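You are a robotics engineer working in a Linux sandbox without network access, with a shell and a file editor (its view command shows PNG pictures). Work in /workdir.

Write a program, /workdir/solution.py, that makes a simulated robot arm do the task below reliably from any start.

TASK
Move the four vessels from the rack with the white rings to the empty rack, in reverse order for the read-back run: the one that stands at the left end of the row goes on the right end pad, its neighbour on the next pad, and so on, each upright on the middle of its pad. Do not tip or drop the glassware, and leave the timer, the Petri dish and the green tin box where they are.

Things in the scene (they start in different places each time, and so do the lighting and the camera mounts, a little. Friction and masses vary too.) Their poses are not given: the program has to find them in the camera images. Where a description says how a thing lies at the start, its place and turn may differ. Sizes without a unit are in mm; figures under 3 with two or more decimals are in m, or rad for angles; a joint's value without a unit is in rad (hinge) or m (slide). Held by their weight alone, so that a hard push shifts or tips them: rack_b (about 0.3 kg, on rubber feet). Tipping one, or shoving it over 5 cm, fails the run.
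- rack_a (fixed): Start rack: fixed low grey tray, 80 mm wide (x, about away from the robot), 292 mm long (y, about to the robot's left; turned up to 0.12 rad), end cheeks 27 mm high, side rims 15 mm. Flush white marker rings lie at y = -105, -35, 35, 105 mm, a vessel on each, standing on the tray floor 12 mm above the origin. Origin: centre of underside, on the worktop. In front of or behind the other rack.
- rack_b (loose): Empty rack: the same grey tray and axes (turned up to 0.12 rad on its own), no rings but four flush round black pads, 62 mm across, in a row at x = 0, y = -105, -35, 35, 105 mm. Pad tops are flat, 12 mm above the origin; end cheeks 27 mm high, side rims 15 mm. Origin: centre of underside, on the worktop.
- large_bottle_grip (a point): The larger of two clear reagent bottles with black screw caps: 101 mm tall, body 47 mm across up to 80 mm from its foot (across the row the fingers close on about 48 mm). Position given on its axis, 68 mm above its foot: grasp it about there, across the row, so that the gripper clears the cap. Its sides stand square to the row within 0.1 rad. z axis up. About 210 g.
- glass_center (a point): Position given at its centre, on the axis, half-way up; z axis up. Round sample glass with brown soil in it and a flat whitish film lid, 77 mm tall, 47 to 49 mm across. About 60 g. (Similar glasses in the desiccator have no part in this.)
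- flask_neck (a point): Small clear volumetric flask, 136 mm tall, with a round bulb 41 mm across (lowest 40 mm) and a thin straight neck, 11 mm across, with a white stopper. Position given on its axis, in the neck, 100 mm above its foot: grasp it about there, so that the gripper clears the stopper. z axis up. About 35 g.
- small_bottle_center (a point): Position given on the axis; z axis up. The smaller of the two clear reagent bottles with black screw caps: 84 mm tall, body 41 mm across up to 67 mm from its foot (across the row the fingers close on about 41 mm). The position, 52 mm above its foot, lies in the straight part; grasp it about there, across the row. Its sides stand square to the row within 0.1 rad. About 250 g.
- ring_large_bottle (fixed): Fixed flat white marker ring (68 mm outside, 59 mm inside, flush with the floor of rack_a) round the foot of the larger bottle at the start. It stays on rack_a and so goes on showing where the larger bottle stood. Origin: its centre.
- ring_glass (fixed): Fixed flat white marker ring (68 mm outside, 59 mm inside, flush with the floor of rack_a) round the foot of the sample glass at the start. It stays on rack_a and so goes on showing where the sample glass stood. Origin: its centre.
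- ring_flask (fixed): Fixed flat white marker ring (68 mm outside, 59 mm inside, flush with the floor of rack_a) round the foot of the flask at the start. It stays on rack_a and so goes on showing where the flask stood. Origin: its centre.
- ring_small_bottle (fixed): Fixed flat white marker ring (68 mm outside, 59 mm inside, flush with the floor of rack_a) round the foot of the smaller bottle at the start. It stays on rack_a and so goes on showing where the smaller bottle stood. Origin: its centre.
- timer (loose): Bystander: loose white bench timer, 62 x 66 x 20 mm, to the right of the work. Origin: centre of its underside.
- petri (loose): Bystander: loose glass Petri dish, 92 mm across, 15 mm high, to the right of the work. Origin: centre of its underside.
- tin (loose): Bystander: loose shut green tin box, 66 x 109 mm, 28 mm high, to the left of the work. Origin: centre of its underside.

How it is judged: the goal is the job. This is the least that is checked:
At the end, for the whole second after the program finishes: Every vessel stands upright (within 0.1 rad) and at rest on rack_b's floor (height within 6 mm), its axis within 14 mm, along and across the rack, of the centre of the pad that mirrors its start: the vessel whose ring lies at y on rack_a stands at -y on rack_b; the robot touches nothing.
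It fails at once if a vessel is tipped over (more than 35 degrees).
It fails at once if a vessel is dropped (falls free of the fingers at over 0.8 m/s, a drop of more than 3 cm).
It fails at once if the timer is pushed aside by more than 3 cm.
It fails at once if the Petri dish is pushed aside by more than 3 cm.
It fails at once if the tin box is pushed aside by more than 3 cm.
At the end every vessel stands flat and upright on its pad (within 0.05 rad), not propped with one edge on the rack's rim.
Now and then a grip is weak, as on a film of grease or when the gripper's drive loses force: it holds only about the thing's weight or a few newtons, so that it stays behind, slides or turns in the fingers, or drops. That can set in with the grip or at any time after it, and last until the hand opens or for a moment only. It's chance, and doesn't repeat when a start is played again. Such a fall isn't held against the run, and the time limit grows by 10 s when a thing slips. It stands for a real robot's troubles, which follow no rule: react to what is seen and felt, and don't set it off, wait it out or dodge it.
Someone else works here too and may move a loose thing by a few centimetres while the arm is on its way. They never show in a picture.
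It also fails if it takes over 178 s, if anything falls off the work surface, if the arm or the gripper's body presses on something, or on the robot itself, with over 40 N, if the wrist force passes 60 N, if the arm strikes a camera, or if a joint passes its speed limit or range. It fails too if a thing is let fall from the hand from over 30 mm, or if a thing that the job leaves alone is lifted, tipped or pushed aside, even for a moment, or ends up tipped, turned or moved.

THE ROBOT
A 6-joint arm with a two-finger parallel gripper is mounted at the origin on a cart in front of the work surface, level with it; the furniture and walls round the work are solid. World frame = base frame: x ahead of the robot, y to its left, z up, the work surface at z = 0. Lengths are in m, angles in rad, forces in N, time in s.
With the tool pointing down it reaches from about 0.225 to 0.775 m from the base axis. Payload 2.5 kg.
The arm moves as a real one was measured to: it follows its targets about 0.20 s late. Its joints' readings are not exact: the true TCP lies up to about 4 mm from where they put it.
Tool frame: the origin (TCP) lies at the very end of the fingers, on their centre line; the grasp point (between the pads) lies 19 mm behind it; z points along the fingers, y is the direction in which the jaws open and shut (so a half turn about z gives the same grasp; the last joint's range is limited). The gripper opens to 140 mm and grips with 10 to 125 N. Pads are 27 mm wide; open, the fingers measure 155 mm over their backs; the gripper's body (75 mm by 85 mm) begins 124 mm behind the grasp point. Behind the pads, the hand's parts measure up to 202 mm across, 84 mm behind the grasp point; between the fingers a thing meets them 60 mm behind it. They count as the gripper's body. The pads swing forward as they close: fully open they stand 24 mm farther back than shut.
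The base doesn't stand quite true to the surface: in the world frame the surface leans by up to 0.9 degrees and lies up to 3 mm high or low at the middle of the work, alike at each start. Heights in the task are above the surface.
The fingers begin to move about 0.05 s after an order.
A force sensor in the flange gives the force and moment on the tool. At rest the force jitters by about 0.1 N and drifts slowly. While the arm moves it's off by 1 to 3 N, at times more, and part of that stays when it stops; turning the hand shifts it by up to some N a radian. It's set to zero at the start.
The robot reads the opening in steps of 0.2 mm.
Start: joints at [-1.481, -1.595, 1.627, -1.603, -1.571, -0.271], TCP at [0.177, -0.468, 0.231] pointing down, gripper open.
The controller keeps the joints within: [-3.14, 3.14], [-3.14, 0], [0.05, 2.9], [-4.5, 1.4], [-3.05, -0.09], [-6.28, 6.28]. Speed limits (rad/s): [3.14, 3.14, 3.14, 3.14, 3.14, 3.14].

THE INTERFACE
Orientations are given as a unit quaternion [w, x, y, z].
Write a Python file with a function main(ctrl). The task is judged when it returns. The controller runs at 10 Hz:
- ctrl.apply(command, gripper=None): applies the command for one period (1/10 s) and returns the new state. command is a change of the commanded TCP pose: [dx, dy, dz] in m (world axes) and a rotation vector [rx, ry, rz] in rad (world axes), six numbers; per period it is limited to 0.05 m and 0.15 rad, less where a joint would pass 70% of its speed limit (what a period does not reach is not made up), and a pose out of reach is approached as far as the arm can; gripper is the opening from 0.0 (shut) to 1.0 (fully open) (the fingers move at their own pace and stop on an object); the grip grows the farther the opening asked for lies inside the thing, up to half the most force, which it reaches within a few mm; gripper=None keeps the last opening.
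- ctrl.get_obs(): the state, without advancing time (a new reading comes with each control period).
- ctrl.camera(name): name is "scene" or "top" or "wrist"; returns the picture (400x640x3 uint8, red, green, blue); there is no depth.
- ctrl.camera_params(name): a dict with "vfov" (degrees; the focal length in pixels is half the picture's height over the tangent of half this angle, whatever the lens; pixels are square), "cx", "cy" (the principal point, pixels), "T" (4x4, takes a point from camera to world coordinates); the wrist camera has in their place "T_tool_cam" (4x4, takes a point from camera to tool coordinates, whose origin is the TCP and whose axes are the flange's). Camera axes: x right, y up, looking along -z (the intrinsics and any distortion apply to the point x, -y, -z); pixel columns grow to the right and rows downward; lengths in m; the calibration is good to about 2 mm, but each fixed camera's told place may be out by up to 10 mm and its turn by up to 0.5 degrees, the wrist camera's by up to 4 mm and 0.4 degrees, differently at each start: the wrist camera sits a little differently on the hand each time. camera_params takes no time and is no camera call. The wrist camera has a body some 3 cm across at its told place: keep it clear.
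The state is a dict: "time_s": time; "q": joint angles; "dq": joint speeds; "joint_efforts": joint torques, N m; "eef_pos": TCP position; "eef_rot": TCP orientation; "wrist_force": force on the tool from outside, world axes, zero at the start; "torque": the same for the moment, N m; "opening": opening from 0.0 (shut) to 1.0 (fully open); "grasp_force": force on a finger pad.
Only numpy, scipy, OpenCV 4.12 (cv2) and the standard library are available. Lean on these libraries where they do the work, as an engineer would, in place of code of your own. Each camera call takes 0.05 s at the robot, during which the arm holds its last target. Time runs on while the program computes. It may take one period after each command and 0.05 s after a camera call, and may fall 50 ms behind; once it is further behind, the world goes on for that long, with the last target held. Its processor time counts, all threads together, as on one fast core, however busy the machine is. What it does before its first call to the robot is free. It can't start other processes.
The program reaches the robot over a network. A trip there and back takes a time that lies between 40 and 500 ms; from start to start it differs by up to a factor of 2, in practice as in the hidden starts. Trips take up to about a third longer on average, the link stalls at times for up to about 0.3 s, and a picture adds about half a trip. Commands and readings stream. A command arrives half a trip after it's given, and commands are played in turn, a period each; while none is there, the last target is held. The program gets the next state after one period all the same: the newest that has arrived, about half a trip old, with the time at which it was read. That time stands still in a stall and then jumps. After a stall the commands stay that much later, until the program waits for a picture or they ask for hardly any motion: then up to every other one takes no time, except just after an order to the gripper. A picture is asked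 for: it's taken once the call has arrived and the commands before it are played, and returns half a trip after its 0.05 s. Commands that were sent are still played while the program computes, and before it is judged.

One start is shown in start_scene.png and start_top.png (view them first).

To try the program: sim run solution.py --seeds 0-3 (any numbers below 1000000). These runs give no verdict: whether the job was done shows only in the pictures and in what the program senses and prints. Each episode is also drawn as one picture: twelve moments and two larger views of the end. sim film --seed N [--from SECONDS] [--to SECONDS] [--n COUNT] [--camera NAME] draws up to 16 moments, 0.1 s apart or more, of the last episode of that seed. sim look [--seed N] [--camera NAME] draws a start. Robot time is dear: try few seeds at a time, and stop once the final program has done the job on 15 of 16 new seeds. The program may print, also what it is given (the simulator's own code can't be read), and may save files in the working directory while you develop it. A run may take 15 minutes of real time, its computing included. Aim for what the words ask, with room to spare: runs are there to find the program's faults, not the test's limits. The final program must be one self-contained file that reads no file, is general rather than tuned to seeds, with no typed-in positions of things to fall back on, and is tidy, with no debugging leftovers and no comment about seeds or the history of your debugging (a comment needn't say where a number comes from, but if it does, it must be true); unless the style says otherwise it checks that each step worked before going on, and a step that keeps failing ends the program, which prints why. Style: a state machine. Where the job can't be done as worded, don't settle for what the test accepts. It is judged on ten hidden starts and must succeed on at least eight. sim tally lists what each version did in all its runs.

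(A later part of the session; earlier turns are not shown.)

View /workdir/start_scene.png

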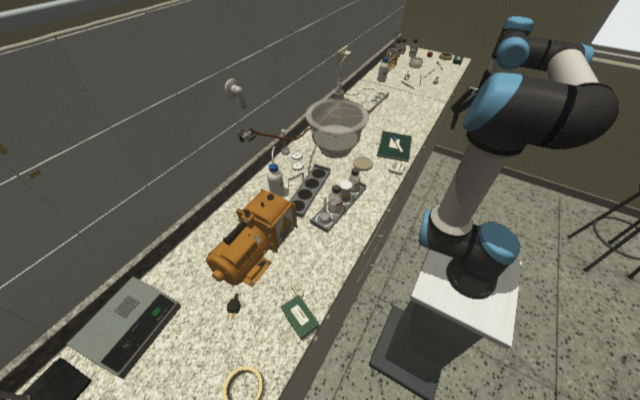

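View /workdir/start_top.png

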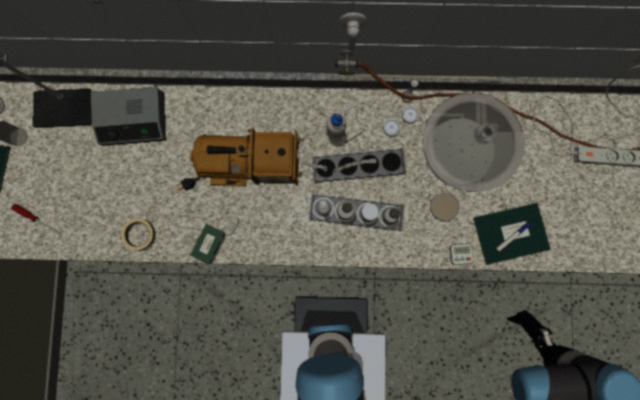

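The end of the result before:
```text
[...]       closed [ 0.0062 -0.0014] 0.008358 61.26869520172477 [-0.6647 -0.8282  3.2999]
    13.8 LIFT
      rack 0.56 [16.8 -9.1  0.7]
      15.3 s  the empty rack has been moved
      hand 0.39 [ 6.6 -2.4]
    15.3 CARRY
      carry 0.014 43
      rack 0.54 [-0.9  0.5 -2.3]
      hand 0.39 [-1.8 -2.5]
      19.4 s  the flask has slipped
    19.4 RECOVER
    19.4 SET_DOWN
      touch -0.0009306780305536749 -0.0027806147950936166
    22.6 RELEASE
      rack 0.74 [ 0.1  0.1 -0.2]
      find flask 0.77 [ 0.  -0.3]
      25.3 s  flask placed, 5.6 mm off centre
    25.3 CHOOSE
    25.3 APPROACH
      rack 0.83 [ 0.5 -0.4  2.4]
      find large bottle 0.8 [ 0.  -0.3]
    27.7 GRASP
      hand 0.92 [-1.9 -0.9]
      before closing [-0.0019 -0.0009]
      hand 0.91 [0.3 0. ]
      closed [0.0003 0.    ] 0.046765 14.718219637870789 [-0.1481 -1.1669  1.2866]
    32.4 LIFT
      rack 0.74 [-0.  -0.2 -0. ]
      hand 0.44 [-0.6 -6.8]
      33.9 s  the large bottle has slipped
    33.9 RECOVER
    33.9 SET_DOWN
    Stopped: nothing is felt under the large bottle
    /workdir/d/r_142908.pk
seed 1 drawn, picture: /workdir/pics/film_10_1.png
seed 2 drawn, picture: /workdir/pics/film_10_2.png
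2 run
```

```bash
cd /workdir; cat > show.py <<'E'
import pickle,sys,cv2,numpy as np
d=pickle.load(open(f'd/r_{sys.argv[1]}.pk','rb'));t0,t1=map(float,sys.argv[2:4])
T=[]
for st,n,im,o in d['ims']:
    if n=='wrist' and t0<=o['time_s']<=t1:
        a=cv2.resize(im[40:340,150:430],None,fx=1.6,fy=1.6,interpolation=cv2.INTER_CUBIC);cv2.putText(a,'%s %.1f'%(st,o['time_s']),(5,20),0,.7,(255,0,0),2);T.append(a)
T=T[:12]
while len(T)%4:T.append(T[0]*0)
cv2.imwrite(sys.argv[4] if len(sys.argv)>4 else 'd/m.png',np.vstack([np.hstack(T[i:i+4]) for i in range(0,len(T),4)])[...,::-1])
E
cat > log.py <<'E'
import pickle,sys,numpy as np
np.set_printoptions(precision=1,suppress=True)
d=pickle.load(open(f'd/r_{sys.argv[1]}.pk','rb'));t0,t1=map(float,sys.argv[2:4])
for st,a,g,o in d['obs']:
    if t0<=o['time_s']<=t1: print(st[:5],'%.2f'%o['time_s'],a[:3]*1e3,g and round(g*140),o['eef_pos']*1e3,'F',o['wrist_force'],'T',o['torque']*100,'w%.1f g%.1f'%(o['opening']*140,o['grasp_force']))
E
python3 show.py 142908 8 40; python3 show.py 139570 8 12 d/m1.png; python3 log.py 142908 11.5 42
```

View /workdir/d/m.png

View /workdir/d/m1.png

```text
GRASP 12.10 [-1.  -0.1  0. ] None [ 477.7 -129.8   95.4] F [-0.5 -1.1  0.3] T [ 1.4 -1.9  1.8] w55.9 g0.0
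GRASP 12.20 [-1.  -0.1  0. ] None [ 477.7 -129.8   95.4] F [-0.8 -0.9  0.3] T [ 1.6 -0.5  2.4] w55.9 g0.0
GRASP 12.30 [0. 0. 0.] None [ 477.7 -129.8   95.4] F [-0.7 -0.9  0.3] T [ 1.9 -0.   2.1] w55.9 g0.0
GRASP 12.40 [0. 0. 0.] None [ 477.7 -129.8   95.5] F [-0.5 -1.1  0.3] T [ 1.2 -1.   1.4] w55.9 g0.0
GRASP 12.50 [0. 0. 0.] None [ 477.2 -129.9   95.4] F [-0.5 -1.4 -0.1] T [ 2.6 -1.3  2.6] w55.9 g0.0
GRASP 12.60 [0. 0. 0.] None [ 476.5 -130.    95.4] F [-0.8 -1.3 -0.1] T [ 2.2 -0.   2. ] w55.9 g0.0
GRASP 12.70 [0. 0. 0.] 1 [ 476.  -130.1   95.5] F [-0.6 -1.4  0.4] T [2.5 0.  1.9] w55.9 g0.0
GRASP 12.80 [0. 0. 0.] None [ 475.8 -130.1   95.4] F [-0.4 -0.9  0.1] T [ 2.4 -0.5  1.4] w55.9 g0.0
GRASP 12.89 [0. 0. 0.] None [ 475.7 -130.1   95.4] F [-0.7 -0.7  0.4] T [ 2.  -1.7  2.1] w55.9 g0.0
GRASP 13.00 [0. 0. 0.] None [ 475.7 -130.2   95.4] F [-0.4 -1.2  0. ] T [ 1.6 -1.4  1.9] w48.2 g0.0
GRASP 13.10 [0. 0. 0.] None [ 475.7 -130.1   95.4] F [-0.6 -1.   0.3] T [ 2.4 -1.2  0.7] w23.3 g0.0
GRASP 13.20 [0. 0. 0.] None [ 475.9 -130.2   95.7] F [-0.8 -1.1  2.6] T [-1.8 -9.4  2. ] w8.4 g61.2
GRASP 13.30 [0. 0. 0.] None [ 475.9 -130.2   95.7] F [-0.6 -1.   3.2] T [  0.4 -15.    1.4] w8.4 g61.3
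LIFT 13.91 [0.  0.  1.2] None [ 475.9 -130.3   95.7] F [-0.6 -1.   3. ] T [  0.2 -14.1   1. ] w8.4 g61.3
LIFT 14.00 [0.  0.  3.5] None [ 475.9 -130.2   95.7] F [-0.4 -1.2  3. ] T [  0.7 -15.2   2.4] w8.4 g61.3
LIFT 14.10 [0.  0.  4.7] None [ 475.9 -130.2   95.7] F [-0.3 -1.1  3.2] T [ -0.2 -15.2   2.4] w8.4 g61.3
LIFT 14.21 [0.  0.  3.5] None [ 475.9 -130.2   95.7] F [-0.4 -1.2  1.7] T [ -4.1 -18.9   1.5] w8.4 g61.1
LIFT 14.31 [0.  0.  1.2] None [ 475.7 -130.1   96.1] F [-0.4 -0.8 -0.8] T [ 1.9 -1.7  0.4] w8.4 g61.0
LIFT 14.41 [0. 0. 0.] None [ 475.6 -130.1   97.9] F [-0.3 -1.  -0.5] T [ 1.7 -1.   2. ] w8.4 g61.0
LIFT 14.51 [0. 0. 0.] None [ 475.6 -130.1  101.1] F [-0.6 -1.  -0.9] T [ 1.1 -1.6  1.4] w8.4 g61.0
LIFT 14.61 [0. 0. 0.] None [ 475.7 -130.2  104.7] F [-0.4 -0.6 -0.3] T [ 1.6 -1.4  1.1] w8.4 g61.0
LIFT 14.71 [0. 0. 0.] None [ 475.7 -130.1  107.3] F [-0.3 -0.7 -0.6] T [ 2.5 -2.8  2.2] w8.4 g61.0
LIFT 14.81 [0. 0. 0.] None [ 475.7 -130.1  108.5] F [-0.7 -0.8 -0.8] T [ 1.3 -1.7  1.6] w8.4 g61.0
CARRY 15.42 [0.6 0.5 0. ] None [ 475.7 -130.1  109.4] F [-0.8 -0.8 -0.8] T [ 1.8 -1.9  1.4] w8.4 g61.0
CARRY 15.53 [2.5 1.7 0. ] None [ 475.7 -130.1  109.4] F [-0.7 -0.8 -0.5] T [ 1.6 -2.   1.5] w8.4 g61.0
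CARRY 15.62 [5.5 2.1 0.1] None [ 475.7 -130.1  109.4] F [-0.8 -0.7 -0.5] T [ 1.1 -1.5  1.1] w8.4 g61.0
CARRY 15.72 [8.2 0.7 0.1] None [ 475.7 -130.1  109.4] F [-0.9 -1.  -0.6] T [ 1.2 -1.2  1. ] w8.4 g61.0
CARRY 15.82 [9.  0.4 0.1] None [ 476.  -129.9  109.4] F [-0.9 -0.7 -0.4] T [-0.2  0.6  1.3] w8.4 g61.0
CARRY 15.93 [8.8 2.  0.1] None [ 477.3 -129.   109.4] F [-0.9 -0.8 -0.1] T [-0.8  2.7  1.2] w8.4 g61.0
CARRY 16.02 [8.7 2.1 0.1] None [ 480.3 -127.6  109.4] F [-1.1 -1.5  0.1] T [2.8 4.5 1.9] w8.4 g61.0
CARRY 16.12 [8.9 1.3 0.1] None [ 485.8 -126.4  109.6] F [-1.4 -0.8 -0.3] T [2.3 2.1 1.3] w8.4 g61.0
CARRY 16.22 [8.6 2.7 0.1] None [ 493.2 -125.5  109.7] F [-1.  -1.4 -0.2] T [1.2 0.7 3.5] w8.4 g61.0
CARRY 16.32 [8.2 3.6 0.1] None [ 502.2 -124.2  109.8] F [-0.6 -0.8 -0.1] T [ 0.3 -1.1  1.3] w8.4 g61.0
CARRY 16.43 [8.1 3.9 0.1] None [ 510.7 -122.6  109.9] F [-0.5 -0.7 -0.3] T [ 0.2 -1.7  0.7] w8.4 g61.0
CARRY 16.52 [8.1 4.  0.1] None [ 518.8 -121.   110. ] F [-0.8 -1.5 -0.3] T [ 1.3 -1.2  2.1] w8.4 g61.0
CARRY 16.62 [8.  4.  0.1] None [ 528.2 -118.9  110.1] F [-1.  -0.8 -0.7] T [-0.4 -3.2  1.6] w8.4 g61.0
CARRY 16.72 [8.  4.  0.1] None [ 536.  -116.4  110.2] F [-1.  -1.4 -0.4] T [ 0.6 -0.8  0.9] w8.4 g61.0
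CARRY 16.82 [8.  4.  0.1] None [ 544.3 -112.9  110.3] F [-1.3 -1.4 -0.1] T [ 1.6 -2.1  2. ] w8.4 g61.0
CARRY 16.93 [8.  4.  0.1] None [ 553.1 -108.9  110.4] F [-1.2 -1.2  0.1] T [ 1.7 -1.1  2.5] w8.4 g61.0
CARRY 17.02 [8.  4.  0.1] None [ 561.2 -104.9  110.5] F [-0.4 -1.  -0.6] T [ 1.6 -2.2  2.5] w8.4 g61.0
CARRY 17.12 [8.  4.1 0.1] None [ 569.2 -100.9  110.6] F [-1.1 -0.7 -1. ] T [ 1.9 -1.7  1.6] w8.4 g61.0
CARRY 17.23 [7.8 4.5 0.1] None [577.3 -96.9 110.7] F [-0.8 -0.6 -0.5] T [ 1.7 -2.   1.1] w8.4 g61.0
CARRY 17.32 [7.2 5.4 0.1] None [584.7 -93.2 110.8] F [-0.7 -0.5 -0. ] T [ 1.9 -1.8  1.6] w8.4 g61.0
CARRY 17.43 [5.3 7.1 0.1] None [593.4 -88.9 110.9] F [-0.9 -0.8 -0.8] T [ 1.4 -2.6  1.5] w8.4 g61.0
CARRY 17.52 [1.7 8.8 0. ] None [601.4 -84.8 111. ] F [-1.1 -0.7 -0.4] T [ 2.2 -1.   1.4] w8.4 g61.0
CARRY 17.62 [1.9 8.8 0. ] None [609.3 -80.5 111.1] F [-0.6 -1.4  0. ] T [ 1.  -2.4  1.5] w8.4 g61.0
CARRY 17.72 [2.1 8.7 0. ] None [616.3 -76.1 111.1] F [-0.7 -1.4 -0.6] T [-0.1 -4.1  1.4] w8.4 g61.0
CARRY 17.82 [ 0.7  9.  -0. ] None [623.3 -69.8 111.2] F [-0.1 -1.  -0.4] T [-1.3 -6.9  1.6] w8.4 g61.0
CARRY 17.92 [ 0.  9. -0.] None [627.3 -63.1 111.2] F [-0.6 -1.8 -0.3] T [ 0.6 -5.5  1.3] w8.4 g61.0
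CARRY 18.02 [-0.  9. -0.] None [630.5 -54.3 111.2] F [-0.8 -1.7  0. ] T [ 2.3 -2.3  1.9] w8.4 g61.0
CARRY 18.12 [-0.6  8.2 -0. ] None [632.9 -45.7 111.2] F [-0.5 -0.9 -0.3] T [ 2.3 -2.9  1. ] w8.4 g61.0
CARRY 18.23 [-1.4  5.8 -0. ] None [634.4 -36.9 111.2] F [-0.1 -1.3 -0.3] T [ 1.8 -3.4  1. ] w8.4 g61.0
CARRY 18.32 [-1.   2.8 -0. ] None [635.2 -28.  111.2] F [-0.2 -1.  -0. ] T [ 1.2 -2.9  1.4] w8.4 g61.0
CARRY 18.43 [-0.3  0.7 -0. ] None [635.5 -19.1 111.2] F [-0.7 -1.   0. ] T [ 4.2 -2.7  2.2] w8.4 g61.0
CARRY 18.52 [0. 0. 0.] None [635.4 -10.4 111.2] F [-0.4 -0.3 -1.3] T [ 5.5 -3.1  1.5] w8.4 g61.0
CARRY 18.62 [0. 0. 0.] None [634.6  -3.2 111.2] F [-0.5 -1.  -0.3] T [ 7.9 -1.2  2.4] w8.4 g61.0
CARRY 18.73 [0. 0. 0.] None [633.6   2.  111.1] F [-0.3 -0.6 -0.3] T [7.2 0.3 1.7] w8.4 g61.0
CARRY 18.82 [0. 0. 0.] None [633.    4.7 111.1] F [-0.4 -0.6 -0.3] T [ 6.  -0.8  1.3] w8.4 g61.0
CARRY 18.93 [0. 0. 0.] None [632.6   6.2 111.1] F [-0.6 -0.8 -0.6] T [ 4.7 -0.9  2.2] w8.4 g61.0
SET_D 19.54 [ 0.   0.  -0.8] None [632.4   7.  111.1] F [-0.5 -0.6 -0.4] T [ 3.9 -1.6  1.8] w8.4 g61.0
SET_D 19.64 [ 0.   0.  -2.5] None [632.4   6.9 111.1] F [-0.6 -0.8 -0.6] T [ 2.6 -1.6  1.2] w8.4 g61.0
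SET_D 19.74 [ 0.   0.  -3.3] None [632.4   7.  111.1] F [-0.8 -0.9 -0.4] T [ 3.6 -2.   1.3] w8.4 g61.0
SET_D 19.84 [ 0.   0.  -2.5] None [632.4   6.9 111.1] F [-0.6 -1.  -0.3] T [ 1.4 -0.   1.3] w8.4 g61.0
SET_D 19.94 [ 0.   0.  -0.8] None [632.4   6.9 110.7] F [-0.6 -0.5 -0.4] T [ 2.9 -1.3  0.3] w8.4 g61.0
SET_D 20.04 [0. 0. 0.] None [632.4   7.  109.3] F [-0.7 -0.9 -0.3] T [ 1.5 -1.2  0.8] w8.4 g61.0
SET_D 20.14 [0. 0. 0.] None [632.4   7.  107. ] F [-0.4 -0.8 -0.2] T [ 1.6 -0.5  0.6] w8.4 g61.0
SET_D 20.24 [0. 0. 0.] None [632.4   6.9 104.5] F [-0.6 -0.8 -0.6] T [ 1.9 -1.7  1.4] w8.4 g61.0
SET_D 20.34 [0. 0. 0.] None [632.3   7.  102.6] F [-0.6 -1.3 -0.4] T [ 2.5 -1.4  1.8] w8.4 g61.0
SET_D 20.44 [0. 0. 0.] None [632.3   7.  101.7] F [-0.6 -0.9 -0.1] T [2.4 0.4 1.4] w8.4 g61.0
SET_D 20.54 [0. 0. 0.] None [632.4   6.9 101.4] F [-0.3 -1.  -0.4] T [ 2.1 -0.9  2. ] w8.4 g61.0
SET_D 20.63 [0. 0. 0.] None [632.3   7.  101.2] F [-0.8 -0.8 -0.1] T [ 2.3 -1.4  1.7] w8.4 g61.0
SET_D 20.74 [ 0.   0.  -0.5] None [632.4   7.  101.1] F [-0.7 -1.  -0.1] T [ 3.  -0.8  1.4] w8.4 g61.0
SET_D 20.84 [ 0.   0.  -0.5] None [632.3   6.9 101.1] F [-0.5 -1.1 -0.4] T [ 2.1 -1.   0.9] w8.4 g61.0
SET_D 20.93 [ 0.   0.  -0.5] None [632.4   7.  101.1] F [-0.4 -0.8 -0.3] T [ 2.3 -1.8  1.9] w8.4 g61.0
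SET_D 21.04 [ 0.   0.  -0.5] None [632.4   7.  101.1] F [-0.6 -0.8 -0.2] T [ 3.  -0.9  1.3] w8.4 g61.0
SET_D 21.14 [ 0.  0. -0.] None [632.3   6.9 100.9] F [-0.6 -0.8 -0.4] T [ 2.8 -1.   1.1] w8.4 g61.0
SET_D 21.24 [ 0.   0.  -0.2] None [632.4   6.9 100.5] F [-0.8 -0.8 -0.2] T [ 2.2 -0.9  1.7] w8.4 g61.0
SET_D 21.34 [ 0.   0.  -0.4] None [632.4   6.9 100. ] F [-0.6 -0.9 -0.2] T [ 1.6 -1.9  1.4] w8.4 g61.0
SET_D 21.44 [ 0.   0.  -0.5] None [632.4   7.   99.6] F [-0.6 -1.  -0.5] T [ 1.4 -0.9  2. ] w8.4 g61.0
SET_D 21.54 [ 0.   0.  -0.4] None [632.3   6.9  99.3] F [-0.4 -0.7 -0.2] T [ 2.1 -1.1  1.6] w8.4 g61.0
SET_D 21.64 [ 0.   0.  -0.3] None [632.4   7.   99.1] F [-0.4 -0.9 -0.2] T [ 1.7 -1.4  1.1] w8.4 g61.0
SET_D 21.74 [ 0.   0.  -0.2] None [632.4   6.9  98.8] F [-0.6 -0.9 -0.2] T [ 3.2 -1.9  2.8] w8.4 g61.0
SET_D 21.84 [ 0.   0.  -0.3] None [632.4   6.9  98.4] F [-0.3 -1.2 -0.2] T [ 2.5 -0.9  2.7] w8.4 g61.0
SET_D 21.94 [ 0.   0.  -0.4] None [632.3   6.9  97.9] F [-0.5 -1.3 -0.1] T [ 3.7 -0.3  2.7] w8.4 g61.0
SET_D 22.04 [ 0.   0.  -0.5] None [632.3   7.   97.6] F [-0.5 -1.2 -0.5] T [ 2.6 -1.5  2.3] w8.4 g61.0
SET_D 22.14 [ 0.   0.  -0.4] None [632.3   7.   97.3] F [-0.6 -1.  -0.3] T [ 2.1 -0.6  1.2] w8.4 g61.0
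SET_D 22.24 [ 0.   0.  -0.3] None [632.4   6.9  97. ] F [-0.2 -1.1 -0.2] T [ 2.4 -1.2  1.8] w8.4 g61.0
SET_D 22.34 [ 0.   0.  -0.3] None [632.4   7.   96.7] F [-0.3 -1.1 -0.1] T [ 2.7 -1.   2.4] w8.4 g61.0
SET_D 22.44 [ 0.   0.  -0.3] None [632.4   7.   96.3] F [-0.7 -1.5 -0. ] T [ 2.1 -1.1  1.3] w8.4 g61.0
SET_D 22.54 [ 0.   0.  -0.4] None [632.5   6.9  96.2] F [-1.4 -1.4  4.3] T [ 6.5 25.6  2.6] w8.4 g61.4
SET_D 22.64 [0.  0.  1.8] None [632.6   6.9  96.1] F [-1.9 -1.   7.1] T [11.  41.2  1.5] w8.4 g61.7
RELEA 22.74 [0. 0. 0.] 56 [632.7   6.9  96. ] F [-2.3 -1.1  9.5] T [14.5 57.9  2.4] w8.4 g62.0
RELEA 22.84 [0. 0. 0.] None [632.9   6.9  96. ] F [-2.8 -0.9 11.9] T [18.2 74.6  1.1] w8.4 g62.3
RELEA 22.93 [0. 0. 0.] None [633.    6.9  96. ] F [-2.9 -0.8 13.2] T [19.2 82.9  2. ] w8.4 g62.5
RELEA 23.04 [0. 0. 0.] None [632.6   6.9  95.9] F [-0.8 -1.  -0.2] T [2.7 0.6 1.6] w16.3 g0.0
RELEA 23.13 [0. 0. 0.] None [632.4   6.9  95.9] F [-0.9 -1.1  0.5] T [ 3.1 -0.8  0.8] w39.0 g0.0
RELEA 23.24 [0. 0. 0.] None [632.4   6.9  96.1] F [-0.9 -1.   0.3] T [ 2.2 -0.2  1.7] w55.9 g0.0
RELEA 23.34 [0.  0.  1.5] None [632.4   7.   96.1] F [-0.7 -1.   0.5] T [ 2.3 -1.1  1.5] w55.9 g0.0
RELEA 23.44 [0. 0. 6.] None [632.4   6.9  96.2] F [-1.  -1.1  0.5] T [ 1.1 -1.1  2.2] w55.9 g0.0
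RELEA 23.54 [ 0.  0. 12.] None [632.4   7.   96.2] F [-0.9 -1.1  0.4] T [ 3.6 -0.1  1.5] w55.9 g0.0
RELEA 23.64 [ 0.   0.  16.5] None [632.4   7.   96.2] F [-0.8 -1.1  0. ] T [ 2.8 -1.5  2.6] w55.9 g0.0
RELEA 23.74 [ 0.  0. 18.] None [632.3   7.   96.9] F [-0.7 -0.8  0. ] T [ 2.1 -1.7  0.6] w55.9 g0.0
RELEA 23.84 [ 0.   0.  16.5] None [632.3   7.   99.8] F [-0.6 -1.3 -0.3] T [ 2.4 -2.2  2.2] w55.9 g0.0
RELEA 23.93 [ 0.  0. 12.] None [632.3   7.  105.9] F [-1.1 -1.2 -1.4] T [ 2.1 -1.5  1.8] w55.9 g0.0
RELEA 24.04 [0. 0. 6.] None [632.4   6.9 118.3] F [-0.9 -1.4 -1. ] T [ 2.  -1.8  1.5] w55.9 g0.0
RELEA 24.14 [0.  0.  1.5] None [632.6   6.9 133.4] F [ 0.1 -0.4  0.1] T [ 2.3 -2.1  1.4] w55.9 g0.0
RELEA 24.23 [0. 0. 0.] None [632.8   6.9 148.2] F [-0.6 -1.   0.4] T [ 1.7 -1.9  1.6] w55.9 g0.0
RELEA 24.34 [0. 0. 0.] None [632.8   6.9 164.3] F [-1.2 -1.3  0.5] T [ 1.  -2.   1.1] w55.9 g0.0
RELEA 24.44 [0. 0. 0.] None [632.8   6.8 175.2] F [-0.5 -1.   0.1] T [ 1.8 -2.   1.5] w55.9 g0.0
RELEA 24.54 [0. 0. 0.] None [632.7   6.9 181.5] F [-0.5 -1.1  0.9] T [ 2.2 -0.4  2.2] w55.9 g0.0
RELEA 24.64 [0. 0. 0.] None [632.5   6.9 184.4] F [-0.5 -1.2  0.3] T [ 2.8 -1.1  1. ] w55.9 g0.0
RELEA 24.74 [0. 0. 0.] None [632.4   6.9 185.5] F [-0.7 -1.  -0. ] T [ 1.8 -1.5  1.9] w55.9 g0.0
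APPRO 25.47 [-1.5 -0.7 -0. ] 78 [632.4   6.9 186.2] F [-0.9 -1.  -0.1] T [ 1.2 -2.2  2. ] w55.9 g0.0
APPRO 25.57 [-6.2 -2.7 -0.1] None [632.4   7.  186.2] F [-0.7 -0.9  0. ] T [ 3.4 -2.1  1.1] w55.9 g0.0
APPRO 25.67 [-12.3  -5.5  -0.1] None [632.4   7.  186.1] F [-0.6 -1.  -0.1] T [ 3.1 -1.3  1.4] w55.9 g0.0
APPRO 25.77 [-16.9  -7.5  -0.2] None [632.3   6.9 186.1] F [-0.4 -1.1 -0.1] T [ 1.7 -3.7  2. ] w63.9 g0.0
APPRO 25.87 [-18.5  -8.2  -0.2] None [631.5   6.5 186.1] F [ 0.2 -0.8 -0.2] T [ 4.4 -6.2  2. ] w78.0 g0.0
APPRO 25.97 [-18.5  -8.2  -0.2] None [628.2   5.1 186. ] F [ 0.  -0.7  0. ] T [ 6.4 -9.6  1.4] w78.0 g0.0
APPRO 26.07 [-18.5  -8.2  -0.2] None [620.6   1.6 185.9] F [ 0.1 -0.5  0.3] T [  7.5 -10.8   1.7] w78.0 g0.0
APPRO 26.17 [-18.5  -8.2  -0.2] None [608.4  -4.  186. ] F [ 0.2 -0.8 -0.6] T [ 6.1 -6.8  1.4] w78.0 g0.0
APPRO 26.27 [-16.9  -7.5  -0.2] None [592.8 -11.1 186. ] F [-1.  -0.9 -0.5] T [ 4.2 -4.6  1.4] w78.0 g0.0
APPRO 26.37 [-12.3  -5.5  -0.1] None [575.4 -19.  185.9] F [-0.4 -0.7 -0.7] T [ 2.9 -2.2  2.1] w78.0 g0.0
APPRO 26.46 [-6.2 -2.7 -0.1] None [558.9 -26.4 185.8] F [-0.2 -1.3 -0.1] T [ 1.6 -1.5  2. ] w78.0 g0.0
APPRO 26.57 [-1.5 -0.7 -0. ] None [539.  -35.2 185.6] F [-0.5 -1.5 -0.3] T [1.8 0.8 3.1] w78.0 g0.0
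APPRO 26.67 [0. 0. 0.] None [521.4 -43.  185.3] F [-0.2 -0.9  0.3] T [-0.7  4.6  1.6] w78.0 g0.0
APPRO 26.77 [0. 0. 0.] None [506.3 -49.7 185.1] F [-1.  -1.3  0.6] T [-2.6  8.1  1.2] w78.0 g0.0
APPRO 26.87 [0. 0. 0.] None [495.4 -54.3 184.8] F [-1.2 -1.3 -0.4] T [-0.9  8.3  1.5] w78.0 g0.0
APPRO 26.97 [0. 0. 0.] None [489.2 -56.9 184.7] F [-1.2 -1.2 -0.4] T [-0.9  5.3  0.8] w78.0 g0.0
APPRO 27.07 [0. 0. 0.] None [486.4 -58.1 184.6] F [-0.8 -0.8 -0.2] T [1.6 2.3 1.9] w78.0 g0.0
APPRO 27.17 [0. 0. 0.] None [485.3 -58.5 184.5] F [-0.4 -1.1 -0. ] T [ 2.1 -0.6  1.3] w78.0 g0.0
GRASP 27.86 [ 0.  -0.  -0.9] None [484.6 -58.7 184.4] F [-0.2 -0.8 -0.1] T [ 2.3 -0.4  2.5] w78.0 g0.0
GRASP 27.96 [ 0.  -0.  -3.7] None [484.6 -58.8 184.4] F [-0.4 -0.8 -0.2] T [ 1.3 -1.5  1.6] w78.0 g0.0
GRASP 28.06 [ 0.  -0.  -7.3] None [484.6 -58.8 184.4] F [-0.6 -0.9 -0. ] T [ 1.6 -1.   2. ] w78.0 g0.0
GRASP 28.16 [  0.   -0.  -10.1] None [484.6 -58.8 184.4] F [-0.6 -1.1 -0.3] T [ 1.6 -1.6  1.7] w78.0 g0.0
GRASP 28.26 [  0.  -0. -11.] None [484.6 -58.8 183.9] F [-0.5 -1.   0.3] T [ 2.4 -0.8  2.3] w78.0 g0.0
GRASP 28.36 [  0.  -0. -11.] None [484.7 -58.8 182. ] F [-0.6 -1.   0.7] T [ 2.6 -0.6  1.9] w78.0 g0.0
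GRASP 28.45 [  0.  -0. -11.] None [484.7 -58.8 177.9] F [-0.4 -0.6  0.5] T [ 1.9 -1.   0.2] w78.0 g0.0
GRASP 28.56 [  0.  -0. -11.] None [484.7 -58.9 170.2] F [-0.2 -0.9  0.7] T [ 2.4 -0.3  1.2] w78.0 g0.0
GRASP 28.65 [  0.  -0. -11.] None [484.8 -58.9 162.1] F [-0.1 -1.2  0.4] T [ 2.7 -0.8  2.5] w78.0 g0.0
GRASP 28.76 [  0.  -0. -11.] None [484.8 -58.9 151.1] F [-0.5 -0.5  0.1] T [ 2.  -0.   1.6] w78.0 g0.0
GRASP 28.86 [  0.  -0. -11.] None [484.8 -59.  140.4] F [-0.4 -0.5  0.2] T [ 2.1 -0.9  1.3] w78.0 g0.0
GRASP 28.96 [  0.   -0.  -10.1] None [484.8 -59.  129.5] F [-0.9 -1.   0.4] T [ 1.5 -0.5  1.6] w78.0 g0.0
GRASP 29.06 [ 0.  -0.  -7.3] None [484.8 -59.  118.6] F [-0.4 -1.4  0.3] T [3.  0.2 1.2] w78.0 g0.0
GRASP 29.16 [ 0.  -0.  -3.7] None [484.8 -59.1 107.6] F [-0.4 -0.8  0.2] T [ 2.1 -1.9  1.6] w78.0 g0.0
GRASP 29.26 [ 0.  -0.  -0.9] None [484.8 -59.1  96.6] F [-0.7 -0.9  0.6] T [1.8 0.6 1.9] w78.0 g0.0
GRASP 29.36 [0. 0. 0.] None [484.8 -59.1  86.1] F [-0.3 -0.9  0.2] T [ 1.6 -1.6  1.5] w78.0 g0.0
GRASP 29.45 [0. 0. 0.] None [484.7 -59.1  77.5] F [-0.1 -1.   0.1] T [ 2.9 -1.3  2. ] w78.0 g0.0
GRASP 29.55 [0. 0. 0.] None [484.6 -59.   70.6] F [-0.2 -0.7 -0.1] T [ 2.  -1.1  2. ] w78.0 g0.0
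GRASP 29.66 [0. 0. 0.] None [484.6 -59.   66.3] F [-0.7 -0.9 -0. ] T [3.1 0.1 1.6] w78.0 g0.0
GRASP 29.76 [0. 0. 0.] None [484.6 -59.   64.5] F [-1.  -0.9 -0. ] T [ 1.6 -0.5  3.1] w78.0 g0.0
GRASP 29.86 [0. 0. 0.] None [484.6 -59.   63.8] F [-0.8 -1.2 -0. ] T [ 2.1 -0.9  1.7] w78.0 g0.0
GRASP 30.48 [-1.  -0.3  0. ] None [484.6 -59.1  63.4] F [-0.8 -1.1  0.3] T [ 3.4 -0.7  1.4] w78.0 g0.0
GRASP 30.57 [-1.  -0.3  0. ] None [484.6 -59.1  63.4] F [-0.7 -1.1  0.4] T [ 2.5 -1.1  1.7] w78.0 g0.0
GRASP 30.68 [0. 0. 0.] None [484.6 -59.1  63.4] F [-0.9 -1.   0.5] T [ 1.8 -1.9  1.2] w78.0 g0.0
GRASP 30.78 [0. 0. 0.] None [484.6 -59.1  63.4] F [-0.9 -1.   0.2] T [ 1.8 -2.   2.5] w78.0 g0.0
GRASP 30.88 [0. 0. 0.] None [484.1 -59.2  63.4] F [-0.4 -1.   0.1] T [ 2.2 -1.3  2.3] w78.0 g0.0
GRASP 30.98 [0. 0. 0.] None [483.4 -59.5  63.4] F [-0.9 -1.3  0.3] T [ 1.8 -1.2  1.8] w78.0 g0.0
GRASP 31.08 [0. 0. 0.] 38 [483.  -59.7  63.4] F [-0.5 -1.   0.2] T [ 2.  -0.2  1.2] w78.0 g0.0
GRASP 31.18 [0. 0. 0.] None [482.7 -59.7  63.4] F [-0.8 -1.   0.2] T [ 2.5 -0.5  1.3] w78.0 g0.0
GRASP 31.28 [0. 0. 0.] None [482.6 -59.7  63.4] F [-0.5 -1.  -0.1] T [ 2.4 -0.7  1. ] w78.0 g0.0
GRASP 31.38 [0. 0. 0.] None [482.6 -59.8  63.4] F [-0.4 -1.1  0.1] T [ 2.6 -1.9  1. ] w70.0 g0.0
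GRASP 31.48 [0. 0. 0.] None [482.8 -59.9  63.5] F [-6.   0.6 25. ] T [ 61.8 166.2  -2.7] w46.4 g52.0
GRASP 31.58 [0. 0. 0.] None [483.1 -60.   63.9] F [-0.9 -1.   6.4] T [ 3.5 -4.8  2.3] w46.0 g60.5
GRASP 31.68 [0. 0. 0.] None [483.  -59.9  63.8] F [-0.2 -1.2  5. ] T [ -7.1 -22.6   0. ] w45.0 g72.5
GRASP 31.78 [0. 0. 0.] None [482.8 -59.8  63.6] F [-0.1 -1.1  1.2] T [ -5.9 -30.2  -0.2] w46.8 g16.6
GRASP 31.88 [0. 0. 0.] None [482.8 -59.8  63.5] F [ 0.  -1.   1.4] T [ -5.3 -24.3   1.3] w46.8 g14.8
LIFT 32.49 [0.  0.  1.2] None [482.8 -59.9  63.6] F [-0.2 -0.9  1.4] T [ -4.7 -24.2   0.3] w46.8 g14.7
LIFT 32.59 [0.  0.  3.5] None [482.8 -59.9  63.6] F [-0.2 -1.1  1.5] T [ -4.8 -26.3   0.7] w46.8 g14.7
LIFT 32.70 [0.  0.  4.7] None [482.8 -59.9  63.6] F [-0.3 -0.9  1.5] T [ -4.8 -25.8   1.7] w46.8 g14.7
LIFT 32.80 [0.  0.  3.5] None [482.8 -59.9  63.6] F [-0.1 -1.1  0.3] T [ -5.8 -27.4   0.4] w46.8 g14.7
LIFT 32.90 [0.  0.  1.2] None [482.5 -59.7  64. ] F [-0.5 -0.8 -2. ] T [ 0.5 -9.7  1.9] w46.8 g14.5
LIFT 33.00 [0. 0. 0.] None [482.5 -59.7  65.8] F [-0.2 -0.9 -1.6] T [  0.4 -11.2   2.8] w46.8 g13.8
LIFT 33.10 [0. 0. 0.] None [482.5 -59.7  69. ] F [-1.2 -0.8 -1.7] T [ 1.6 -2.9  1.6] w46.8 g12.8
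LIFT 33.20 [0. 0. 0.] None [482.6 -59.8  72.6] F [-0.7 -1.  -1.3] T [2.5 2.6 1.5] w46.8 g11.7
LIFT 33.29 [0. 0. 0.] None [482.5 -59.8  75. ] F [-0.8 -0.9 -1.4] T [2.5 1.6 0.4] w46.8 g13.5
LIFT 33.39 [0. 0. 0.] None [482.6 -59.8  76.4] F [-0.6 -0.7 -1.4] T [ 1.6 -3.   1.2] w46.6 g14.7
SET_D 34.06 [ 0.   0.  -0.8] None [482.5 -59.7  77.3] F [-0.5 -1.  -1.6] T [ -0.2 -10.6   0.6] w46.6 g14.7
SET_D 34.15 [ 0.   0.  -2.5] None [482.5 -59.8  77.3] F [-0.7 -1.  -1.6] T [ -0.3 -10.    2.3] w46.6 g14.7
SET_D 34.26 [ 0.   0.  -3.3] None [482.6 -59.8  77.3] F [-0.5 -0.8 -1.6] T [ -0.7 -10.4   0.5] w46.6 g14.7
SET_D 34.36 [ 0.   0.  -2.5] None [482.5 -59.7  77.2] F [-1.  -0.9 -0.3] T [5.4 5.7 2.4] w46.6 g14.8
SET_D 34.46 [ 0.   0.  -0.8] None [482.6 -59.8  77. ] F [-1.5 -0.9  1.5] T [ 7.2 25.6  1.9] w46.6 g15.0
SET_D 34.56 [0. 0. 0.] None [482.7 -59.8  75.8] F [-1.7 -0.6  1.7] T [ 4.6 26.3  1.4] w46.6 g15.5
SET_D 34.66 [0. 0. 0.] None [482.6 -59.8  73.6] F [-1.7 -0.5  1.7] T [ 5.4 26.   1.7] w46.6 g16.3
SET_D 34.76 [0. 0. 0.] None [482.6 -59.8  71. ] F [-1.7 -0.6  1.8] T [ 4.2 24.4  1.4] w46.6 g17.4
SET_D 34.86 [0. 0. 0.] None [482.6 -59.8  69.1] F [-1.4 -1.   1.9] T [ 2.9 22.8  0.9] w46.6 g18.2
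SET_D 34.96 [0. 0. 0.] None [482.6 -59.8  68.1] F [-1.4 -0.8  1.5] T [ 4.  18.6  1.7] w46.8 g14.9
SET_D 35.06 [0. 0. 0.] None [482.6 -59.8  67.7] F [-1.6 -1.   1.6] T [ 4.5 20.7  2.9] w46.8 g14.7
SET_D 35.16 [0. 0. 0.] None [482.6 -59.8  67.6] F [-1.7 -1.   1.6] T [ 4.3 21.8  2.5] w46.8 g14.7
SET_D 35.26 [ 0.   0.  -0.5] None [482.6 -59.8  67.5] F [-1.3 -1.   1.7] T [ 5.  22.7  1.3] w46.8 g14.7
SET_D 35.36 [ 0.   0.  -0.5] None [482.6 -59.8  67.5] F [-1.7 -0.7  1.8] T [ 5.2 23.2  1.3] w46.8 g14.7
SET_D 35.46 [ 0.   0.  -0.5] None [482.6 -59.8  67.5] F [-1.7 -0.9  1.8] T [ 5.4 23.3  0.8] w46.8 g14.7
SET_D 35.56 [ 0.   0.  -0.4] None [482.6 -59.8  67.4] F [-1.5 -1.1  1.7] T [ 5.9 24.   1.9] w46.8 g14.7
SET_D 35.66 [ 0.  0. -0.] None [482.6 -59.8  67.3] F [-1.7 -0.8  1.7] T [ 5.1 24.9  1.7] w46.8 g14.7
SET_D 35.76 [ 0.   0.  -0.2] None [482.6 -59.8  66.9] F [-1.3 -1.   1.4] T [ 4.1 23.   2. ] w46.8 g14.7
SET_D 35.86 [ 0.   0.  -0.4] None [482.6 -59.8  66.4] F [-1.1 -0.9  2. ] T [ 5.4 22.5  1.4] w46.8 g14.7
SET_D 35.95 [ 0.   0.  -0.4] None [482.6 -59.8  66.1] F [-1.1 -1.   1.5] T [ 4.2 22.3  1.3] w46.8 g14.7
SET_D 36.06 [ 0.   0.  -0.4] None [482.6 -59.8  65.7] F [-1.3 -0.7  1.8] T [ 5.  21.5  1.7] w46.8 g14.7
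SET_D 36.16 [ 0.   0.  -0.3] None [482.6 -59.8  65.6] F [-1.6 -0.5  1.6] T [ 3.9 21.9  2.2] w46.8 g14.7
SET_D 36.26 [ 0.   0.  -0.2] None [482.6 -59.8  65.3] F [-1.7 -0.7  1.9] T [ 5.1 24.   1.1] w46.8 g14.7
SET_D 36.35 [ 0.   0.  -0.3] None [482.6 -59.8  65. ] F [-1.5 -0.7  1.9] T [ 5.1 23.1  0.5] w46.8 g14.7
SET_D 36.46 [ 0.   0.  -0.3] None [482.6 -59.8  64.5] F [-1.6 -1.   2. ] T [ 5.3 21.7  1.8] w46.8 g14.7
SET_D 36.56 [ 0.   0.  -0.4] None [482.6 -59.8  64.2] F [-1.6 -0.5  1.5] T [ 5.  22.1  3. ] w46.8 g14.7
SET_D 36.66 [ 0.   0.  -0.3] None [482.6 -59.8  63.9] F [-1.6 -0.8  1.8] T [ 5.2 22.6  2.1] w46.8 g14.7
SET_D 36.76 [ 0.   0.  -0.2] None [482.6 -59.8  63.7] F [-1.5 -0.8  1.8] T [ 4.6 21.9  1.3] w46.8 g14.7
SET_D 36.86 [ 0.   0.  -0.3] None [482.6 -59.8  63.3] F [-1.5 -0.9  1.7] T [ 4.4 23.5  1.6] w46.8 g14.7
SET_D 36.96 [ 0.   0.  -0.3] None [482.6 -59.8  63. ] F [-1.4 -0.9  1.9] T [ 5.  23.   1.3] w46.8 g14.7
SET_D 37.05 [ 0.   0.  -0.3] None [482.6 -59.8  62.7] F [-1.4 -0.6  2. ] T [ 5.  23.6  1.2] w46.8 g14.7
SET_D 37.16 [ 0.   0.  -0.3] None [482.6 -59.8  62.3] F [-1.4 -0.9  1.7] T [ 4.5 22.8  0.2] w46.8 g14.7
SET_D 37.26 [ 0.   0.  -0.4] None [482.6 -59.8  62. ] F [-1.2 -0.6  1.5] T [ 4.2 22.   1.1] w46.8 g14.7
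SET_D 37.35 [ 0.   0.  -0.3] None [482.6 -59.8  61.8] F [-1.4 -0.4  2. ] T [ 4.1 23.3  2.4] w46.8 g14.7
SET_D 37.46 [ 0.   0.  -0.3] None [482.6 -59.8  61.4] F [-1.4 -0.7  1.9] T [ 5.1 23.2  0.1] w47.0 g14.7
SET_D 37.56 [ 0.   0.  -0.3] None [482.6 -59.8  61.1] F [-1.5 -0.5  1.9] T [ 4.5 23.2  1.1] w47.0 g14.7
SET_D 37.66 [ 0.   0.  -0.3] None [482.6 -59.8  60.8] F [-1.3 -0.8  2.2] T [ 3.9 23.   0.6] w47.0 g14.7
SET_D 37.76 [ 0.   0.  -0.3] None [482.6 -59.8  60.5] F [-1.3 -0.8  1.9] T [ 4.3 23.7  1.2] w47.0 g14.7
SET_D 37.86 [ 0.   0.  -0.3] None [482.6 -59.8  60.1] F [-1.3 -0.9  2. ] T [ 4.1 23.4  2.7] w47.0 g14.7
SET_D 37.96 [ 0.   0.  -0.3] None [482.6 -59.8  59.8] F [-1.4 -0.8  2.4] T [ 5.2 23.6  2.2] w47.0 g14.7
SET_D 38.06 [ 0.   0.  -0.3] None [482.6 -59.8  59.5] F [-1.3 -0.5  2. ] T [ 5.3 24.4  1.9] w47.0 g14.7
SET_D 38.15 [ 0.   0.  -0.3] None [482.6 -59.8  59.2] F [-1.2 -0.9  1.9] T [ 5.1 22.7  1.8] w47.0 g14.7
SET_D 38.26 [ 0.   0.  -0.3] None [482.6 -59.8  58.8] F [-1.2 -1.1  1.7] T [ 4.9 21.7  2.7] w47.0 g14.7
SET_D 38.36 [ 0.   0.  -0.4] None [482.6 -59.8  58.6] F [-1.2 -0.7  1.9] T [ 4.7 22.4  1.6] w47.0 g14.7
SET_D 38.46 [ 0.   0.  -0.3] None [482.6 -59.8  58.2] F [-1.3 -0.9  1.8] T [ 4.3 23.8  0.4] w47.0 g14.7
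SET_D 38.56 [ 0.   0.  -0.4] None [482.6 -59.8  57.9] F [-1.5 -0.5  1.9] T [ 4.2 23.7  0.8] w47.0 g14.7
SET_D 38.65 [ 0.   0.  -0.3] None [482.6 -59.8  57.6] F [-1.4 -0.6  1.6] T [ 4.3 24.7  0.8] w47.0 g14.7
SET_D 38.76 [ 0.   0.  -0.3] None [482.6 -59.8  57.3] F [-1.6 -0.8  1.6] T [ 4.1 23.8  0.5] w47.0 g14.7
SET_D 38.86 [ 0.   0.  -0.4] None [482.6 -59.8  57. ] F [-1.7 -0.5  1.8] T [ 4.1 23.   1.2] w47.0 g14.7
SET_D 38.96 [ 0.   0.  -0.3] None [482.6 -59.8  56.6] F [-1.3 -0.7  1.9] T [ 5.3 24.6  1.1] w47.0 g14.7
SET_D 39.06 [ 0.   0.  -0.3] None [482.6 -59.8  56.3] F [-1.7 -0.6  1.9] T [ 3.3 23.2  1.8] w47.0 g14.7
SET_D 39.16 [ 0.   0.  -0.3] None [482.6 -59.8  56. ] F [-1.5 -0.7  1.7] T [ 4.3 22.7  0.2] w47.0 g14.7
SET_D 39.26 [ 0.   0.  -0.3] None [482.6 -59.8  55.7] F [-1.6 -0.6  1.7] T [ 5.  23.7  0.8] w47.0 g14.7
SET_D 39.36 [ 0.   0.  -0.3] None [482.6 -59.8  55.4] F [-1.5 -1.   1.7] T [ 4.3 23.7  1.8] w47.0 g14.7
SET_D 39.46 [ 0.   0.  -0.4] None [482.6 -59.8  55.1] F [-1.4 -1.   1.5] T [ 5.  24.   2.1] w47.0 g14.7
SET_D 39.56 [ 0.   0.  -0.3] None [482.6 -59.8  54.8] F [-1.6 -0.9  1.5] T [ 4.9 23.7  2.3] w47.0 g14.7
SET_D 39.65 [ 0.   0.  -0.3] None [482.6 -59.8  54.5] F [-1.5 -0.9  1.8] T [ 5.6 23.3  1.7] w47.0 g14.7
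SET_D 39.76 [ 0.   0.  -0.3] None [482.6 -59.8  54.1] F [-1.8 -0.9  1.7] T [ 4.  24.7  1.2] w47.0 g14.7
SET_D 39.86 [ 0.   0.  -0.3] None [482.6 -59.8  53.8] F [-1.9 -0.7  1.5] T [ 5.2 23.   0.8] w47.0 g14.7
SET_D 39.96 [ 0.   0.  -0.3] None [482.6 -59.8  53.5] F [-1.8 -0.9  2. ] T [ 5.5 24.   1.2] w47.0 g14.7
SET_D 40.06 [ 0.   0.  -0.3] None [482.6 -59.8  53.2] F [-1.8 -0.8  1.6] T [ 4.8 24.   1.2] w47.0 g14.7
```

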